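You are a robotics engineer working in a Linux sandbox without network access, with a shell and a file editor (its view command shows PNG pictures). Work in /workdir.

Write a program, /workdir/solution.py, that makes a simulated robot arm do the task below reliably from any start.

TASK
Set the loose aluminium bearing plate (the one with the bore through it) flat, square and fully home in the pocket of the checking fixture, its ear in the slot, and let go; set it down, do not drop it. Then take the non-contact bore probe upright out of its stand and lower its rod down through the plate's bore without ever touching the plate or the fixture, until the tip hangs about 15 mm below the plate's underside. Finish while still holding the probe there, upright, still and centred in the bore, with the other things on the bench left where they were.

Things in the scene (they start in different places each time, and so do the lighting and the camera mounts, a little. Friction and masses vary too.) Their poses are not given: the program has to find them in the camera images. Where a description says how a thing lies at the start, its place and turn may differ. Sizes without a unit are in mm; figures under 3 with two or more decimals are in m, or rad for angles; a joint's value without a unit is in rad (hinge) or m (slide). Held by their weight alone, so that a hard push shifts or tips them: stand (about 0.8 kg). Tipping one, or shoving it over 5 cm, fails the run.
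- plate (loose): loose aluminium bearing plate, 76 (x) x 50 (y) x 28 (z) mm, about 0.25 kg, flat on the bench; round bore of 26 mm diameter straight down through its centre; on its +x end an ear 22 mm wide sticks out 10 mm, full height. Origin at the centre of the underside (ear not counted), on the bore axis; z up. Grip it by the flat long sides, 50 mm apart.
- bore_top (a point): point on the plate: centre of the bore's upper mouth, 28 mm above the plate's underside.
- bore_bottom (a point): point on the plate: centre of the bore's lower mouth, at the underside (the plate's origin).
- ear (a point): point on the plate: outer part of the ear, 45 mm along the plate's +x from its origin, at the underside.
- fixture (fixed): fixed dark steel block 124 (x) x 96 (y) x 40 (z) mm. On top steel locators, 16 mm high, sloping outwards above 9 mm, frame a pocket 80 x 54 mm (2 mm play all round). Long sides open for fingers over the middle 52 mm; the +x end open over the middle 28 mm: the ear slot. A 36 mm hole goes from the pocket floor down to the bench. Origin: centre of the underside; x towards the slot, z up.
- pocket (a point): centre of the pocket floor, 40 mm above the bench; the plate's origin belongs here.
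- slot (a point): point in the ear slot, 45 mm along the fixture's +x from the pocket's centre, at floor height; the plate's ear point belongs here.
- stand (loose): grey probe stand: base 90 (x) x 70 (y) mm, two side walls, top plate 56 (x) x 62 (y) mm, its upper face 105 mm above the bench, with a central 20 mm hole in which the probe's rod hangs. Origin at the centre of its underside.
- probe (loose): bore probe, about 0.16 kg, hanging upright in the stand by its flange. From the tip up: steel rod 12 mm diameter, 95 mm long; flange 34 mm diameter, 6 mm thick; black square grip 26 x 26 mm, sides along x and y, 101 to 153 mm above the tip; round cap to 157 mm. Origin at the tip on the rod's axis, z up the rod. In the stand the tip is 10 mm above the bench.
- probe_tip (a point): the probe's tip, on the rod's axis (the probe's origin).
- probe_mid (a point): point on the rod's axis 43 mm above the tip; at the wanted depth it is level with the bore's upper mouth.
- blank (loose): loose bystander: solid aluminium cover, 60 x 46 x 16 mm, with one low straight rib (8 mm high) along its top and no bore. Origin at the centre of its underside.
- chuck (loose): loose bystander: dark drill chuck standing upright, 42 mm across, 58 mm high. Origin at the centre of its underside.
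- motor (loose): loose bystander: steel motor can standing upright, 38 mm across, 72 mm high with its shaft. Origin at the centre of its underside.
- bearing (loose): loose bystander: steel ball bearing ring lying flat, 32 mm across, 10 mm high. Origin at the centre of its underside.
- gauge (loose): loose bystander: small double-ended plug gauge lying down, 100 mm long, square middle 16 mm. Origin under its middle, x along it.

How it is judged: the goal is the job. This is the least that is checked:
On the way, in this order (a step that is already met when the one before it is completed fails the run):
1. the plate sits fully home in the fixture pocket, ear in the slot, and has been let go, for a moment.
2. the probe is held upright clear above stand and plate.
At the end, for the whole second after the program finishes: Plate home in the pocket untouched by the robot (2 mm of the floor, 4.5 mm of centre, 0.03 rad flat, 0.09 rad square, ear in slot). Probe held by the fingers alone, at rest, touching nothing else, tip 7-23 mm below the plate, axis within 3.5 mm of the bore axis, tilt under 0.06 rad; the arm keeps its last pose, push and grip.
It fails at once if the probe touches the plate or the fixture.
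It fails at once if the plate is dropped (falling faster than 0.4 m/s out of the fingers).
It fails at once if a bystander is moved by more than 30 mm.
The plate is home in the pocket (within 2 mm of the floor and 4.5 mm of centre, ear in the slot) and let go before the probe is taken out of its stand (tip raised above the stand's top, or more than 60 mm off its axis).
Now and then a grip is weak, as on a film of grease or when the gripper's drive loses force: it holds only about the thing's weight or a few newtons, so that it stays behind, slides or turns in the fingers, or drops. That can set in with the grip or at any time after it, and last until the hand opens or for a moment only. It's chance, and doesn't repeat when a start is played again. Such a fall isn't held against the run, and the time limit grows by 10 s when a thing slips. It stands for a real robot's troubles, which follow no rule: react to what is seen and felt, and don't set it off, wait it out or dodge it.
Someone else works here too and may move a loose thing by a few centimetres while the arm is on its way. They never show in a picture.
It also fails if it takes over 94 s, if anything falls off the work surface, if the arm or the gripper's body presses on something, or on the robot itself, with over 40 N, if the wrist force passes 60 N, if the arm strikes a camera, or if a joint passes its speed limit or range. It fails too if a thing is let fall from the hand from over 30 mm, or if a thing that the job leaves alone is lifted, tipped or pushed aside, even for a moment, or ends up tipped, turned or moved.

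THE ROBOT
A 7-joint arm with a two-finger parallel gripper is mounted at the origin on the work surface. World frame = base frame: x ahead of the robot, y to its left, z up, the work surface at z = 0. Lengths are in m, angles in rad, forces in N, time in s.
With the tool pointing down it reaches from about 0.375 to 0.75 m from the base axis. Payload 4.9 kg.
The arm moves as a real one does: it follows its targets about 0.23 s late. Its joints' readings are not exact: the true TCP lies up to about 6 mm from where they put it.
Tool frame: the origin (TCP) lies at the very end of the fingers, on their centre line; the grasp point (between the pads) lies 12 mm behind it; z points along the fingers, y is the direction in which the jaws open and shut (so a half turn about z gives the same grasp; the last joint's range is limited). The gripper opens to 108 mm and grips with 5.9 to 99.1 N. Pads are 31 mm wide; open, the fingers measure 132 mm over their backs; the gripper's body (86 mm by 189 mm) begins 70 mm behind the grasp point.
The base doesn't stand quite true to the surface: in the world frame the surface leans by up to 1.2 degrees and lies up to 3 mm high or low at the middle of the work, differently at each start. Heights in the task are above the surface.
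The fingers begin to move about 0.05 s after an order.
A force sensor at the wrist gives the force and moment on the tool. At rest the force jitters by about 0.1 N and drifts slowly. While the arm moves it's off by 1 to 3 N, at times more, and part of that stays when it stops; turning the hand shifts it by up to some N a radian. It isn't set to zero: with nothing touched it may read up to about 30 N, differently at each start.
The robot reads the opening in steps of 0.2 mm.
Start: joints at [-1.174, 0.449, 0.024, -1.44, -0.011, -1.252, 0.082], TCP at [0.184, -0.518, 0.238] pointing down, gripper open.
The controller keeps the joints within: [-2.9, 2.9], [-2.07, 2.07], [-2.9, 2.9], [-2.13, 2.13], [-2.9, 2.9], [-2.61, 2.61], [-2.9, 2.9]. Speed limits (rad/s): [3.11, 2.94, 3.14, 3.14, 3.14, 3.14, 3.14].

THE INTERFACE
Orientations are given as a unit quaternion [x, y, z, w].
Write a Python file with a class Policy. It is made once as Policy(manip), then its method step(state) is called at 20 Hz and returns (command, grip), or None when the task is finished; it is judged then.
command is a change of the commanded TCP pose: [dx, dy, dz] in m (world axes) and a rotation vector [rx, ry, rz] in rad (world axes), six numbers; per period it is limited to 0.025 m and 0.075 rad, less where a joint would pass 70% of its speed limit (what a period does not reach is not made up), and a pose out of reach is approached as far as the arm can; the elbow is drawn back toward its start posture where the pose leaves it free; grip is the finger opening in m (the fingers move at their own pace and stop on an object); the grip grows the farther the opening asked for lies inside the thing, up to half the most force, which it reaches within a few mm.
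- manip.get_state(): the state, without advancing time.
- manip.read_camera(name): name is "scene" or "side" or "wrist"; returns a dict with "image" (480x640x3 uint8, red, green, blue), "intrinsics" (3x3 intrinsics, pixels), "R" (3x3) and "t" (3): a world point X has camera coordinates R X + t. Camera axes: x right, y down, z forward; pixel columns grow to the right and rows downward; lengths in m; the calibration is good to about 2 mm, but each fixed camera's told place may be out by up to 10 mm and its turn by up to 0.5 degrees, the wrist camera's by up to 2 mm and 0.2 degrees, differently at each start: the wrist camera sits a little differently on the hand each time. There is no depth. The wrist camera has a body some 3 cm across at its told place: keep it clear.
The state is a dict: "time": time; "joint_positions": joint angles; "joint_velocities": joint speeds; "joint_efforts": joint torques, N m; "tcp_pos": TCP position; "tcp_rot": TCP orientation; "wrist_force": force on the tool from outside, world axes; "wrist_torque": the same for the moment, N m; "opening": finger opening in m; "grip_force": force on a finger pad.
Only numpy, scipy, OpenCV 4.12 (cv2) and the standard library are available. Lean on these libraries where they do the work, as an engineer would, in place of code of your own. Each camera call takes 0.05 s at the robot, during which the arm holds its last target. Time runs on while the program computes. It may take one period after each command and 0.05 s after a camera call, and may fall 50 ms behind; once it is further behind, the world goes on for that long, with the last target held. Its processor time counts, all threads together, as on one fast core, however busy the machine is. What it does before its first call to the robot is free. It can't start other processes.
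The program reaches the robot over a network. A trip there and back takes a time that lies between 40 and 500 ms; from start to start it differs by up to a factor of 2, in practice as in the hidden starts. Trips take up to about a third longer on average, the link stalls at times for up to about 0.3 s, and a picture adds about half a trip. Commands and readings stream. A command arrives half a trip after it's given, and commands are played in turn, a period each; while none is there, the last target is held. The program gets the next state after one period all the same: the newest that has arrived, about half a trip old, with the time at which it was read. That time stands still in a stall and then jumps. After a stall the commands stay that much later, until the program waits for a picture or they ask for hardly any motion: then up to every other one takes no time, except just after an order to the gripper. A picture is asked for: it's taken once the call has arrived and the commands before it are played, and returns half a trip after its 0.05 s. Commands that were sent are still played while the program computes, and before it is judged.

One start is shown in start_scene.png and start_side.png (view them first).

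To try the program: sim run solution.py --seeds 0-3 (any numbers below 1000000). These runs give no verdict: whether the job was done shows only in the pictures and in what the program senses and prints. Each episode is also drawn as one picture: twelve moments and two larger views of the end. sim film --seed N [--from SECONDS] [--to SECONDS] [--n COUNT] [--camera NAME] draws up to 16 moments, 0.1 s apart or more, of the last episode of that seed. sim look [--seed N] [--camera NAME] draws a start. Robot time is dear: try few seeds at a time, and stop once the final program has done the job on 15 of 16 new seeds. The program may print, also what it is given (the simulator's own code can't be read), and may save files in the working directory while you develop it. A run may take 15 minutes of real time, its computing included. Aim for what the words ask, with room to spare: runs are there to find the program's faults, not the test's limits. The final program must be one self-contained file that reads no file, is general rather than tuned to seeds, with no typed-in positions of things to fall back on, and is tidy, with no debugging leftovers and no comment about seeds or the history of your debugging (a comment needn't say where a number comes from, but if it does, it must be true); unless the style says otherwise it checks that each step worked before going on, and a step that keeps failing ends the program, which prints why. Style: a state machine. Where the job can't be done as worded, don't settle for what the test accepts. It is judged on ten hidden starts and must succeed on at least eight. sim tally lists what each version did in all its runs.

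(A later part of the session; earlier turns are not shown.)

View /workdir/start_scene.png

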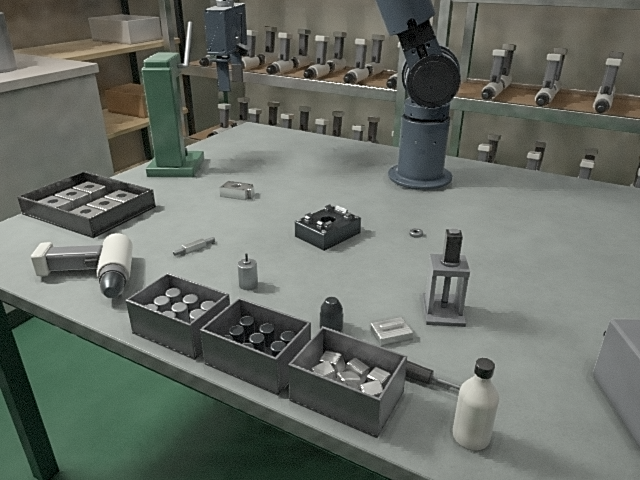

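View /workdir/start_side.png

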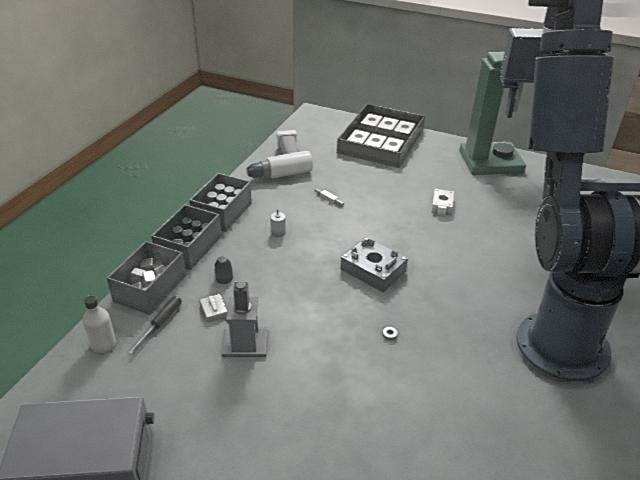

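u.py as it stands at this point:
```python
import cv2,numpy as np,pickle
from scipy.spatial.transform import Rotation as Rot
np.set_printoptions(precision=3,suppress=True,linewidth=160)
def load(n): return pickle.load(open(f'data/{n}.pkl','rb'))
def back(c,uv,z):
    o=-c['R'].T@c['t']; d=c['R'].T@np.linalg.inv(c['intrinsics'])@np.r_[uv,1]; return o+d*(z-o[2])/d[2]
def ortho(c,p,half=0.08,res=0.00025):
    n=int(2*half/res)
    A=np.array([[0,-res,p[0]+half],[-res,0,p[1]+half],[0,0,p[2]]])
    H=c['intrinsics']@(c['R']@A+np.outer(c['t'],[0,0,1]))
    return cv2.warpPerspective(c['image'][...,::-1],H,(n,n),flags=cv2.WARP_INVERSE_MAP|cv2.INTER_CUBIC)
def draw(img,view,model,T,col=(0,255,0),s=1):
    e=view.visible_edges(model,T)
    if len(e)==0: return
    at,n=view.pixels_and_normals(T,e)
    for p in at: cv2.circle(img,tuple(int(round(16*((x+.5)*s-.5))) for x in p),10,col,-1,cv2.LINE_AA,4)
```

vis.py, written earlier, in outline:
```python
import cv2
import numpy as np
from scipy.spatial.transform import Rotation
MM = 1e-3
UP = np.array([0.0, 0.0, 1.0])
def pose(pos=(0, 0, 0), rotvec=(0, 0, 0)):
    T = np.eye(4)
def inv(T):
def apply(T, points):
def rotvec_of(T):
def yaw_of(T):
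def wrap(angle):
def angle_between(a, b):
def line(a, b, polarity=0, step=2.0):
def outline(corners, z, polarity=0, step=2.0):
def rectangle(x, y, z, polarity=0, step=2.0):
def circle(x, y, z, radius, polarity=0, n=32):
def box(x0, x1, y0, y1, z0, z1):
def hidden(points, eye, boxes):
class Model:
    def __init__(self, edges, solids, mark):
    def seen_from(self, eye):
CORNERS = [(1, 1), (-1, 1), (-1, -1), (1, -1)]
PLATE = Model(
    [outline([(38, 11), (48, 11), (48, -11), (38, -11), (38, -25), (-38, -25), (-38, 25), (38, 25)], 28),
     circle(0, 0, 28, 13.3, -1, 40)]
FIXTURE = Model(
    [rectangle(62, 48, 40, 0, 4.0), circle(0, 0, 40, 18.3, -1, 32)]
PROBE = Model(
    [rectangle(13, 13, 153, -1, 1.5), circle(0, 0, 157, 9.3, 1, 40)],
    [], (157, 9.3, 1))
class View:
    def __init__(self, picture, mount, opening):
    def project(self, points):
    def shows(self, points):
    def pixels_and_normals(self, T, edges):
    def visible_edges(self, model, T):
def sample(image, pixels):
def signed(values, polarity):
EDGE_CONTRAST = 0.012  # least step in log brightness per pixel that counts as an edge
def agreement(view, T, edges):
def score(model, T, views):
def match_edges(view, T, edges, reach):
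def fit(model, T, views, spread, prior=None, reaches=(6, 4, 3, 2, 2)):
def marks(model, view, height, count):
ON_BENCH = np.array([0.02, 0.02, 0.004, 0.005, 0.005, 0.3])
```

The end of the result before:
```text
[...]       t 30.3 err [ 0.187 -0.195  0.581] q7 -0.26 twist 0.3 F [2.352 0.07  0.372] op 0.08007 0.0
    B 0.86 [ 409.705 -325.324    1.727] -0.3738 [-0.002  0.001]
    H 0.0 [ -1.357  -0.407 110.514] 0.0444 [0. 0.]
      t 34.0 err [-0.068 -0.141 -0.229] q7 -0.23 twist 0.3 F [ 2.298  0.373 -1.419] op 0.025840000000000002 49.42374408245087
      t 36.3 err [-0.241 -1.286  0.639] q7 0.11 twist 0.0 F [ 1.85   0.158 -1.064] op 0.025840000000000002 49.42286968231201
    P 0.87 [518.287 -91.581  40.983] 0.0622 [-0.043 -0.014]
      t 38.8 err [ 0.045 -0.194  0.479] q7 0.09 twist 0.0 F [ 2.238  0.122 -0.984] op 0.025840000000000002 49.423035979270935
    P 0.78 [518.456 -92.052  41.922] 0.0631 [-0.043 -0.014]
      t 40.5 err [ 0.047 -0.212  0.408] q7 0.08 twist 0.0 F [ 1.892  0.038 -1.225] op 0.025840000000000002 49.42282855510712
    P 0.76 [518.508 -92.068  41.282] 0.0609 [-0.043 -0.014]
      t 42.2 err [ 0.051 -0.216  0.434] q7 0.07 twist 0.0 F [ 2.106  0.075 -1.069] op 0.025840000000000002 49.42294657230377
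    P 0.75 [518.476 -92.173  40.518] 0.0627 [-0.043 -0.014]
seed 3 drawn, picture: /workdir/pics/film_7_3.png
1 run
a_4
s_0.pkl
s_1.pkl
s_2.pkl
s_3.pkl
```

```bash
cd /workdir; cat >> u.py <<'E'
import glob
def pics(d): return [pickle.load(open(f,'rb')) for f in sorted(glob.glob(f'data/{d}/[0-9]*.pkl'))]
def sheet(ims,n=3,out='m.png'):
    ims=list(ims)
    while len(ims)%n: ims.append(ims[0]*0)
    cv2.imwrite(out,np.vstack([np.hstack(ims[i:i+n]) for i in range(0,len(ims),n)]))
def lab(c):
    i=c['image'][...,::-1].copy(); cv2.putText(i,c['tag']+' %.1f'%c['st']['time'],(5,470),0,.7,(0,255,255),2); return i
E
python3 -c "
from u import *
P=pics('a_4');sheet(map(lab,P[3:12]));sheet(map(lab,P[12:]),out='m2.png')"
```

View /workdir/m.png

View /workdir/m2.png

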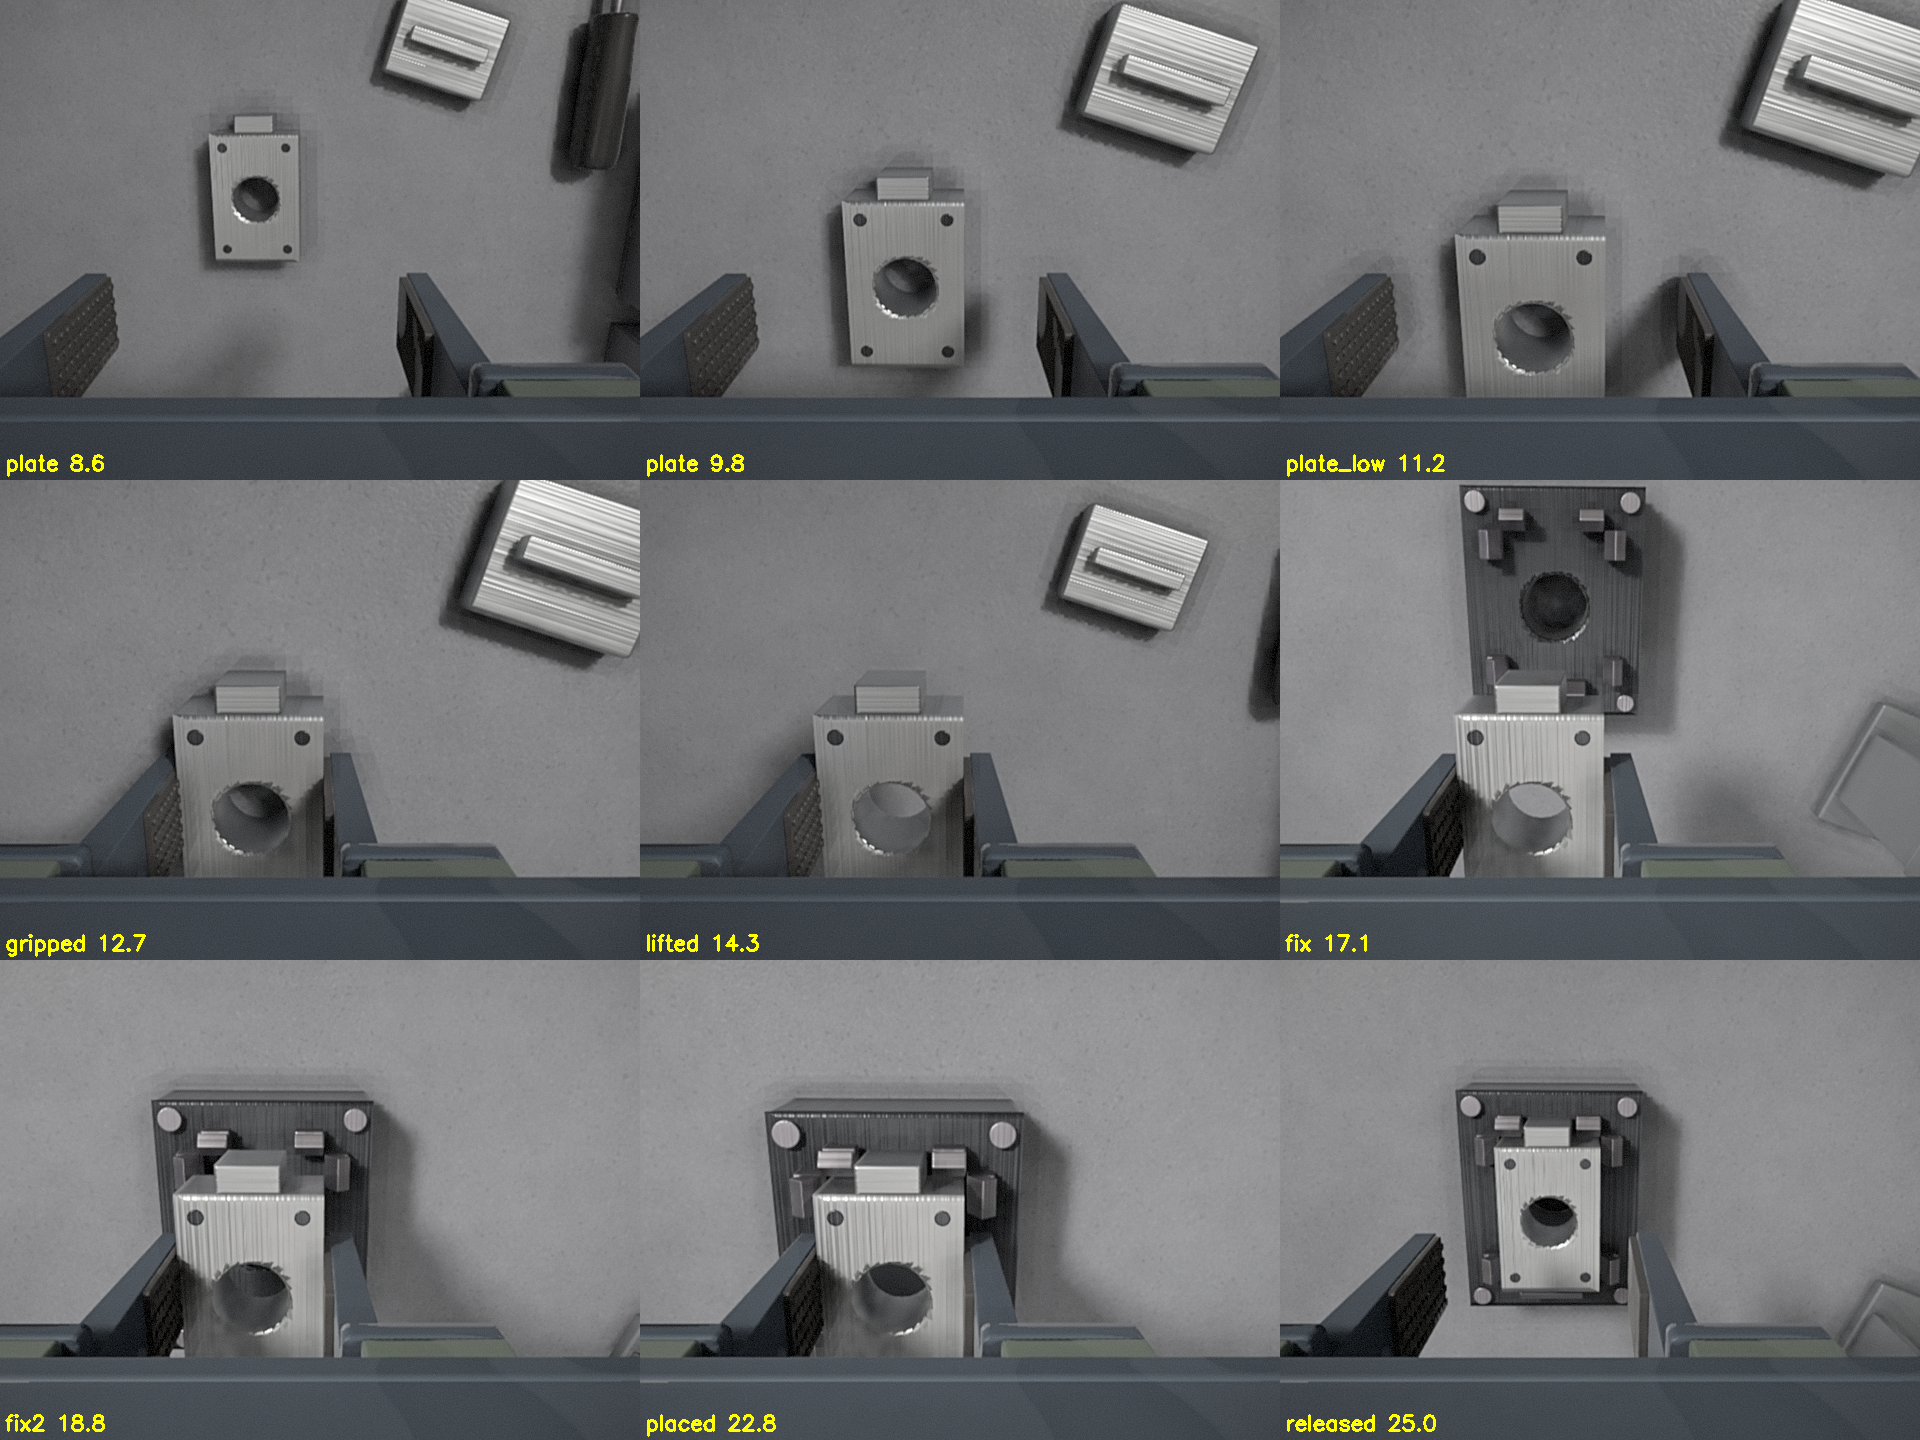

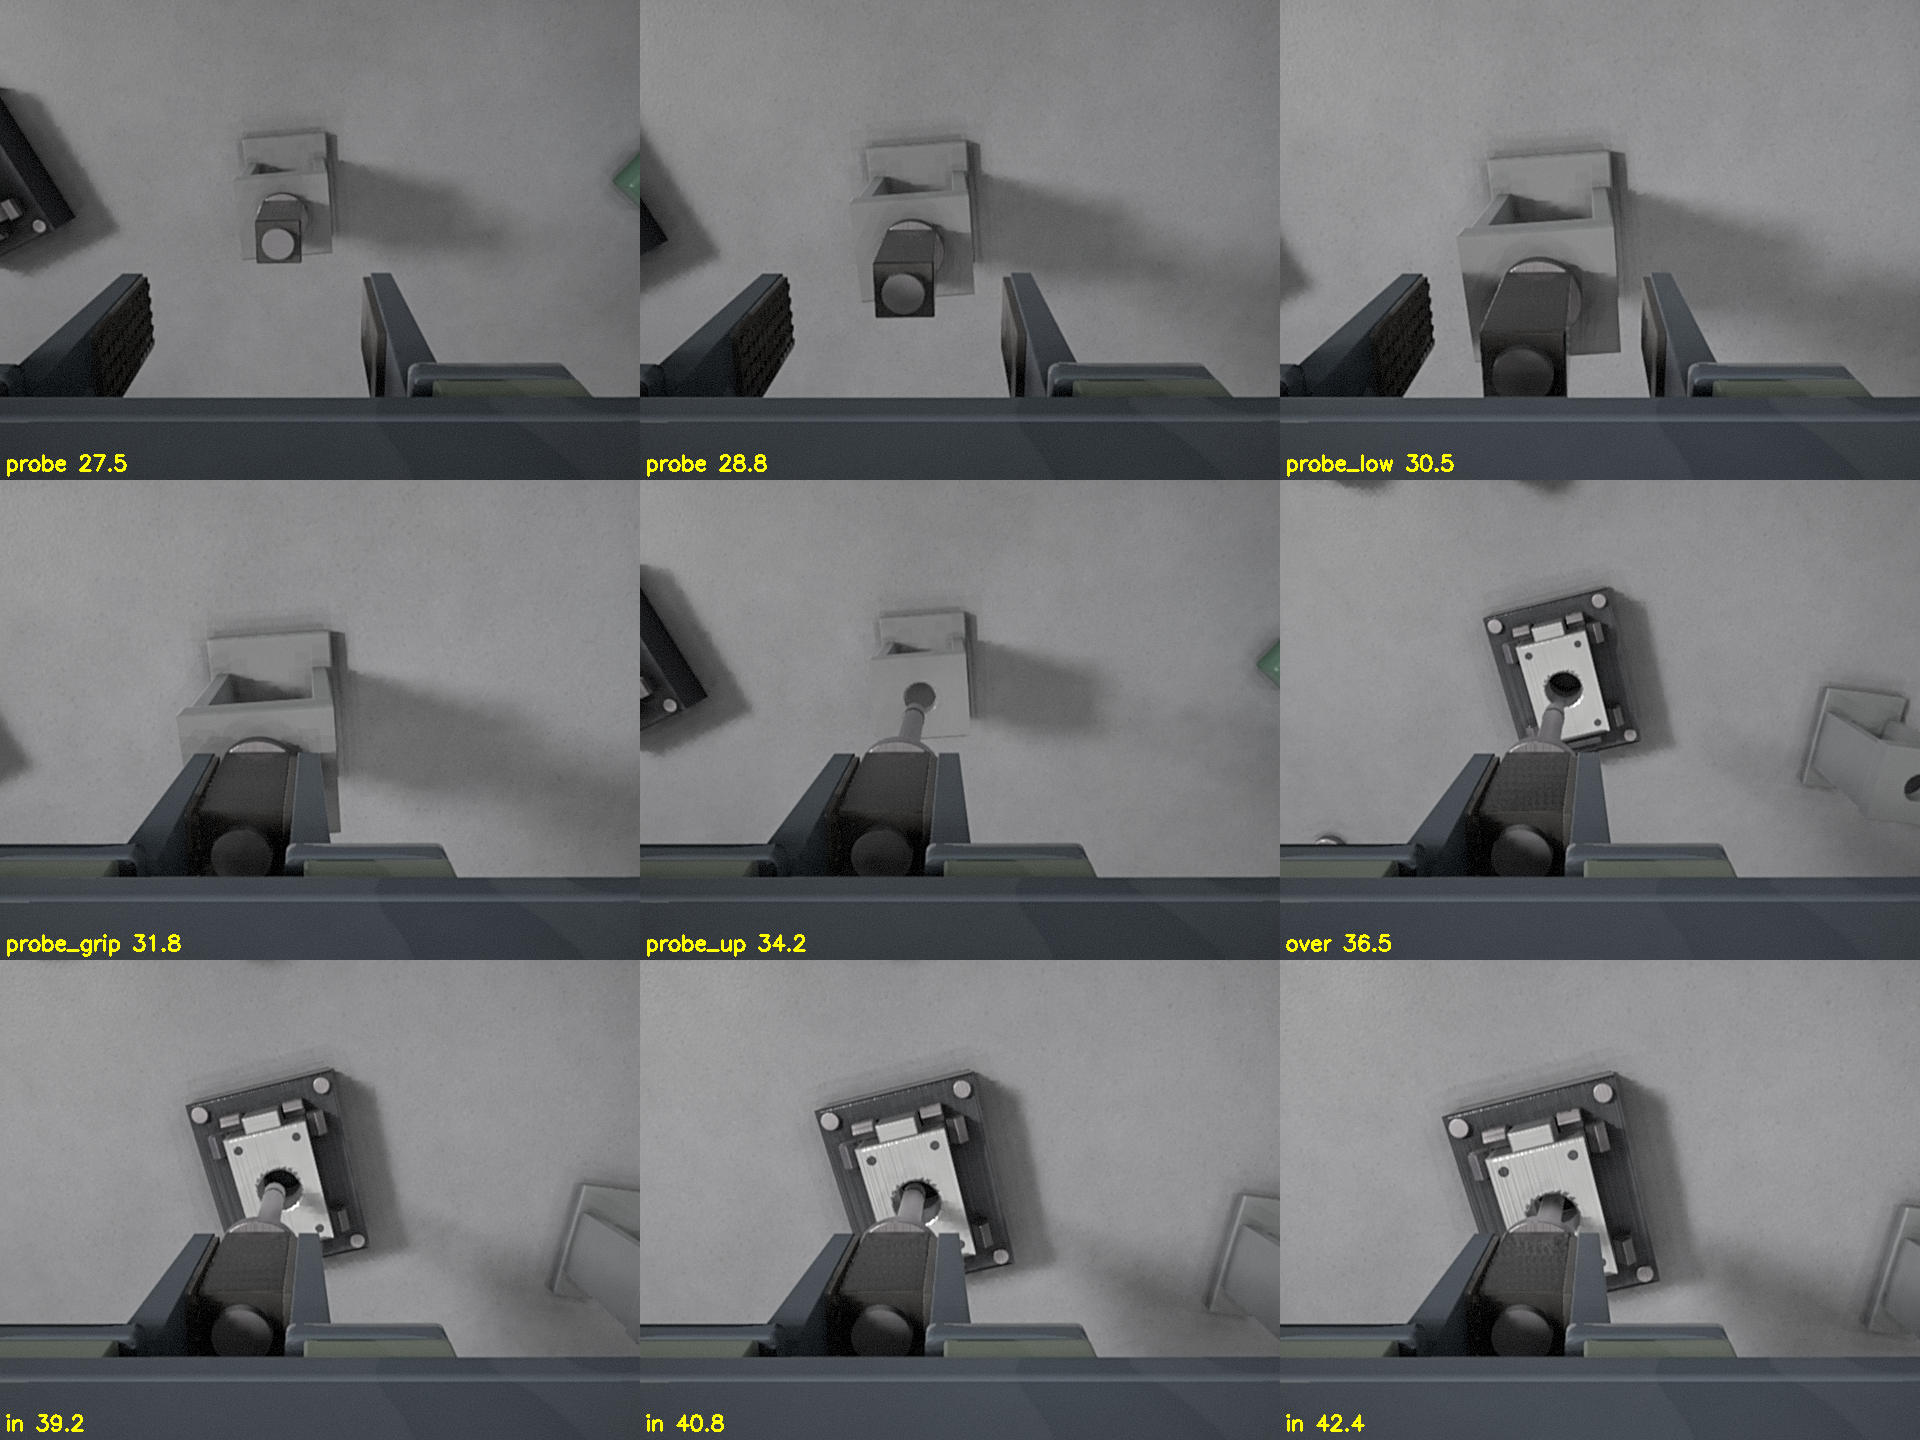

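```bash
cd /workdir; cat > t2.py <<'E'
from u import *
from vis import *
mount=pose([.08383,.022,-.18985],[-0.2138,-0.2134,1.561])
P=pics('a_4'); V=[View(c,mount,c['st']['opening']) for c in P]
print([(i,c['tag']) for i,c in enumerate(P)])
SP=np.array([.02,.02,.02,.05,.05,.3])
def crop(i,m,T,cx,cy,s=4,w=160):
    img=cv2.resize(cv2.convertScaleAbs(P[i]['image'][...,::-1],alpha=1.3),None,fx=s,fy=s,interpolation=cv2.INTER_CUBIC)
    if m: draw(img,V[i],m,T,s=s)
    return img[(cy-w//2)*s:(cy+w//2)*s,(cx-w//2)*s:(cx+w//2)*s]
T=fit(PLATE,detect(PLATE,V[3],0)[0][1],V[3:6],SP);print(T)
F=fit(FIXTURE,pose((.5174,-.091,-.003),(0,0,.06)),[V[0],V[1],V[8],V[11]],SP);print(F)
B=fit(PROBE,pose((.410,-.325,.004),(0,0,-.38)),[V[0],V[12],V[13],V[14]],SP*[1,1,1,.01,.01,1]);print(B)
sheet([crop(4,PLATE,T,262,240),crop(8,FIXTURE,F,275,80),crop(13,PROBE,B,265,270),crop(14,PROBE,B,250,320),crop(16,None,B,265,260),crop(19,None,B,265,260),crop(10,FIXTURE,F,200,200),crop(17,None,B,255,330),crop(8,FIXTURE,F,275,170)])
E
python3 t2.py
```

View /workdir/m.png

```text
[(0, 'survey'), (1, 'survey'), (2, 'survey'), (3, 'plate'), (4, 'plate'), (5, 'plate_low'), (6, 'gripped'), (7, 'lifted'), (8, 'fix'), (9, 'fix2'), (10, 'placed'), (11, 'released'), (12, 'probe'), (13, 'probe'), (14, 'probe_low'), (15, 'probe_grip'), (16, 'probe_up'), (17, 'over'), (18, 'in'), (19, 'in'), (20, 'in')]
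[[-0.001 -1.     0.009  0.591]
 [ 0.999 -0.002 -0.053  0.192]
 [ 0.053  0.009  0.999 -0.001]
 [ 0.     0.     0.     1.   ]]
[[ 0.998 -0.06  -0.018  0.517]
 [ 0.06   0.998  0.005 -0.091]
 [ 0.017 -0.006  1.    -0.003]
 [ 0.     0.     0.     1.   ]]
[[ 0.928  0.372 -0.     0.409]
 [-0.372  0.928  0.    -0.325]
 [ 0.    -0.     1.     0.001]
 [ 0.     0.     0.     1.   ]]
```

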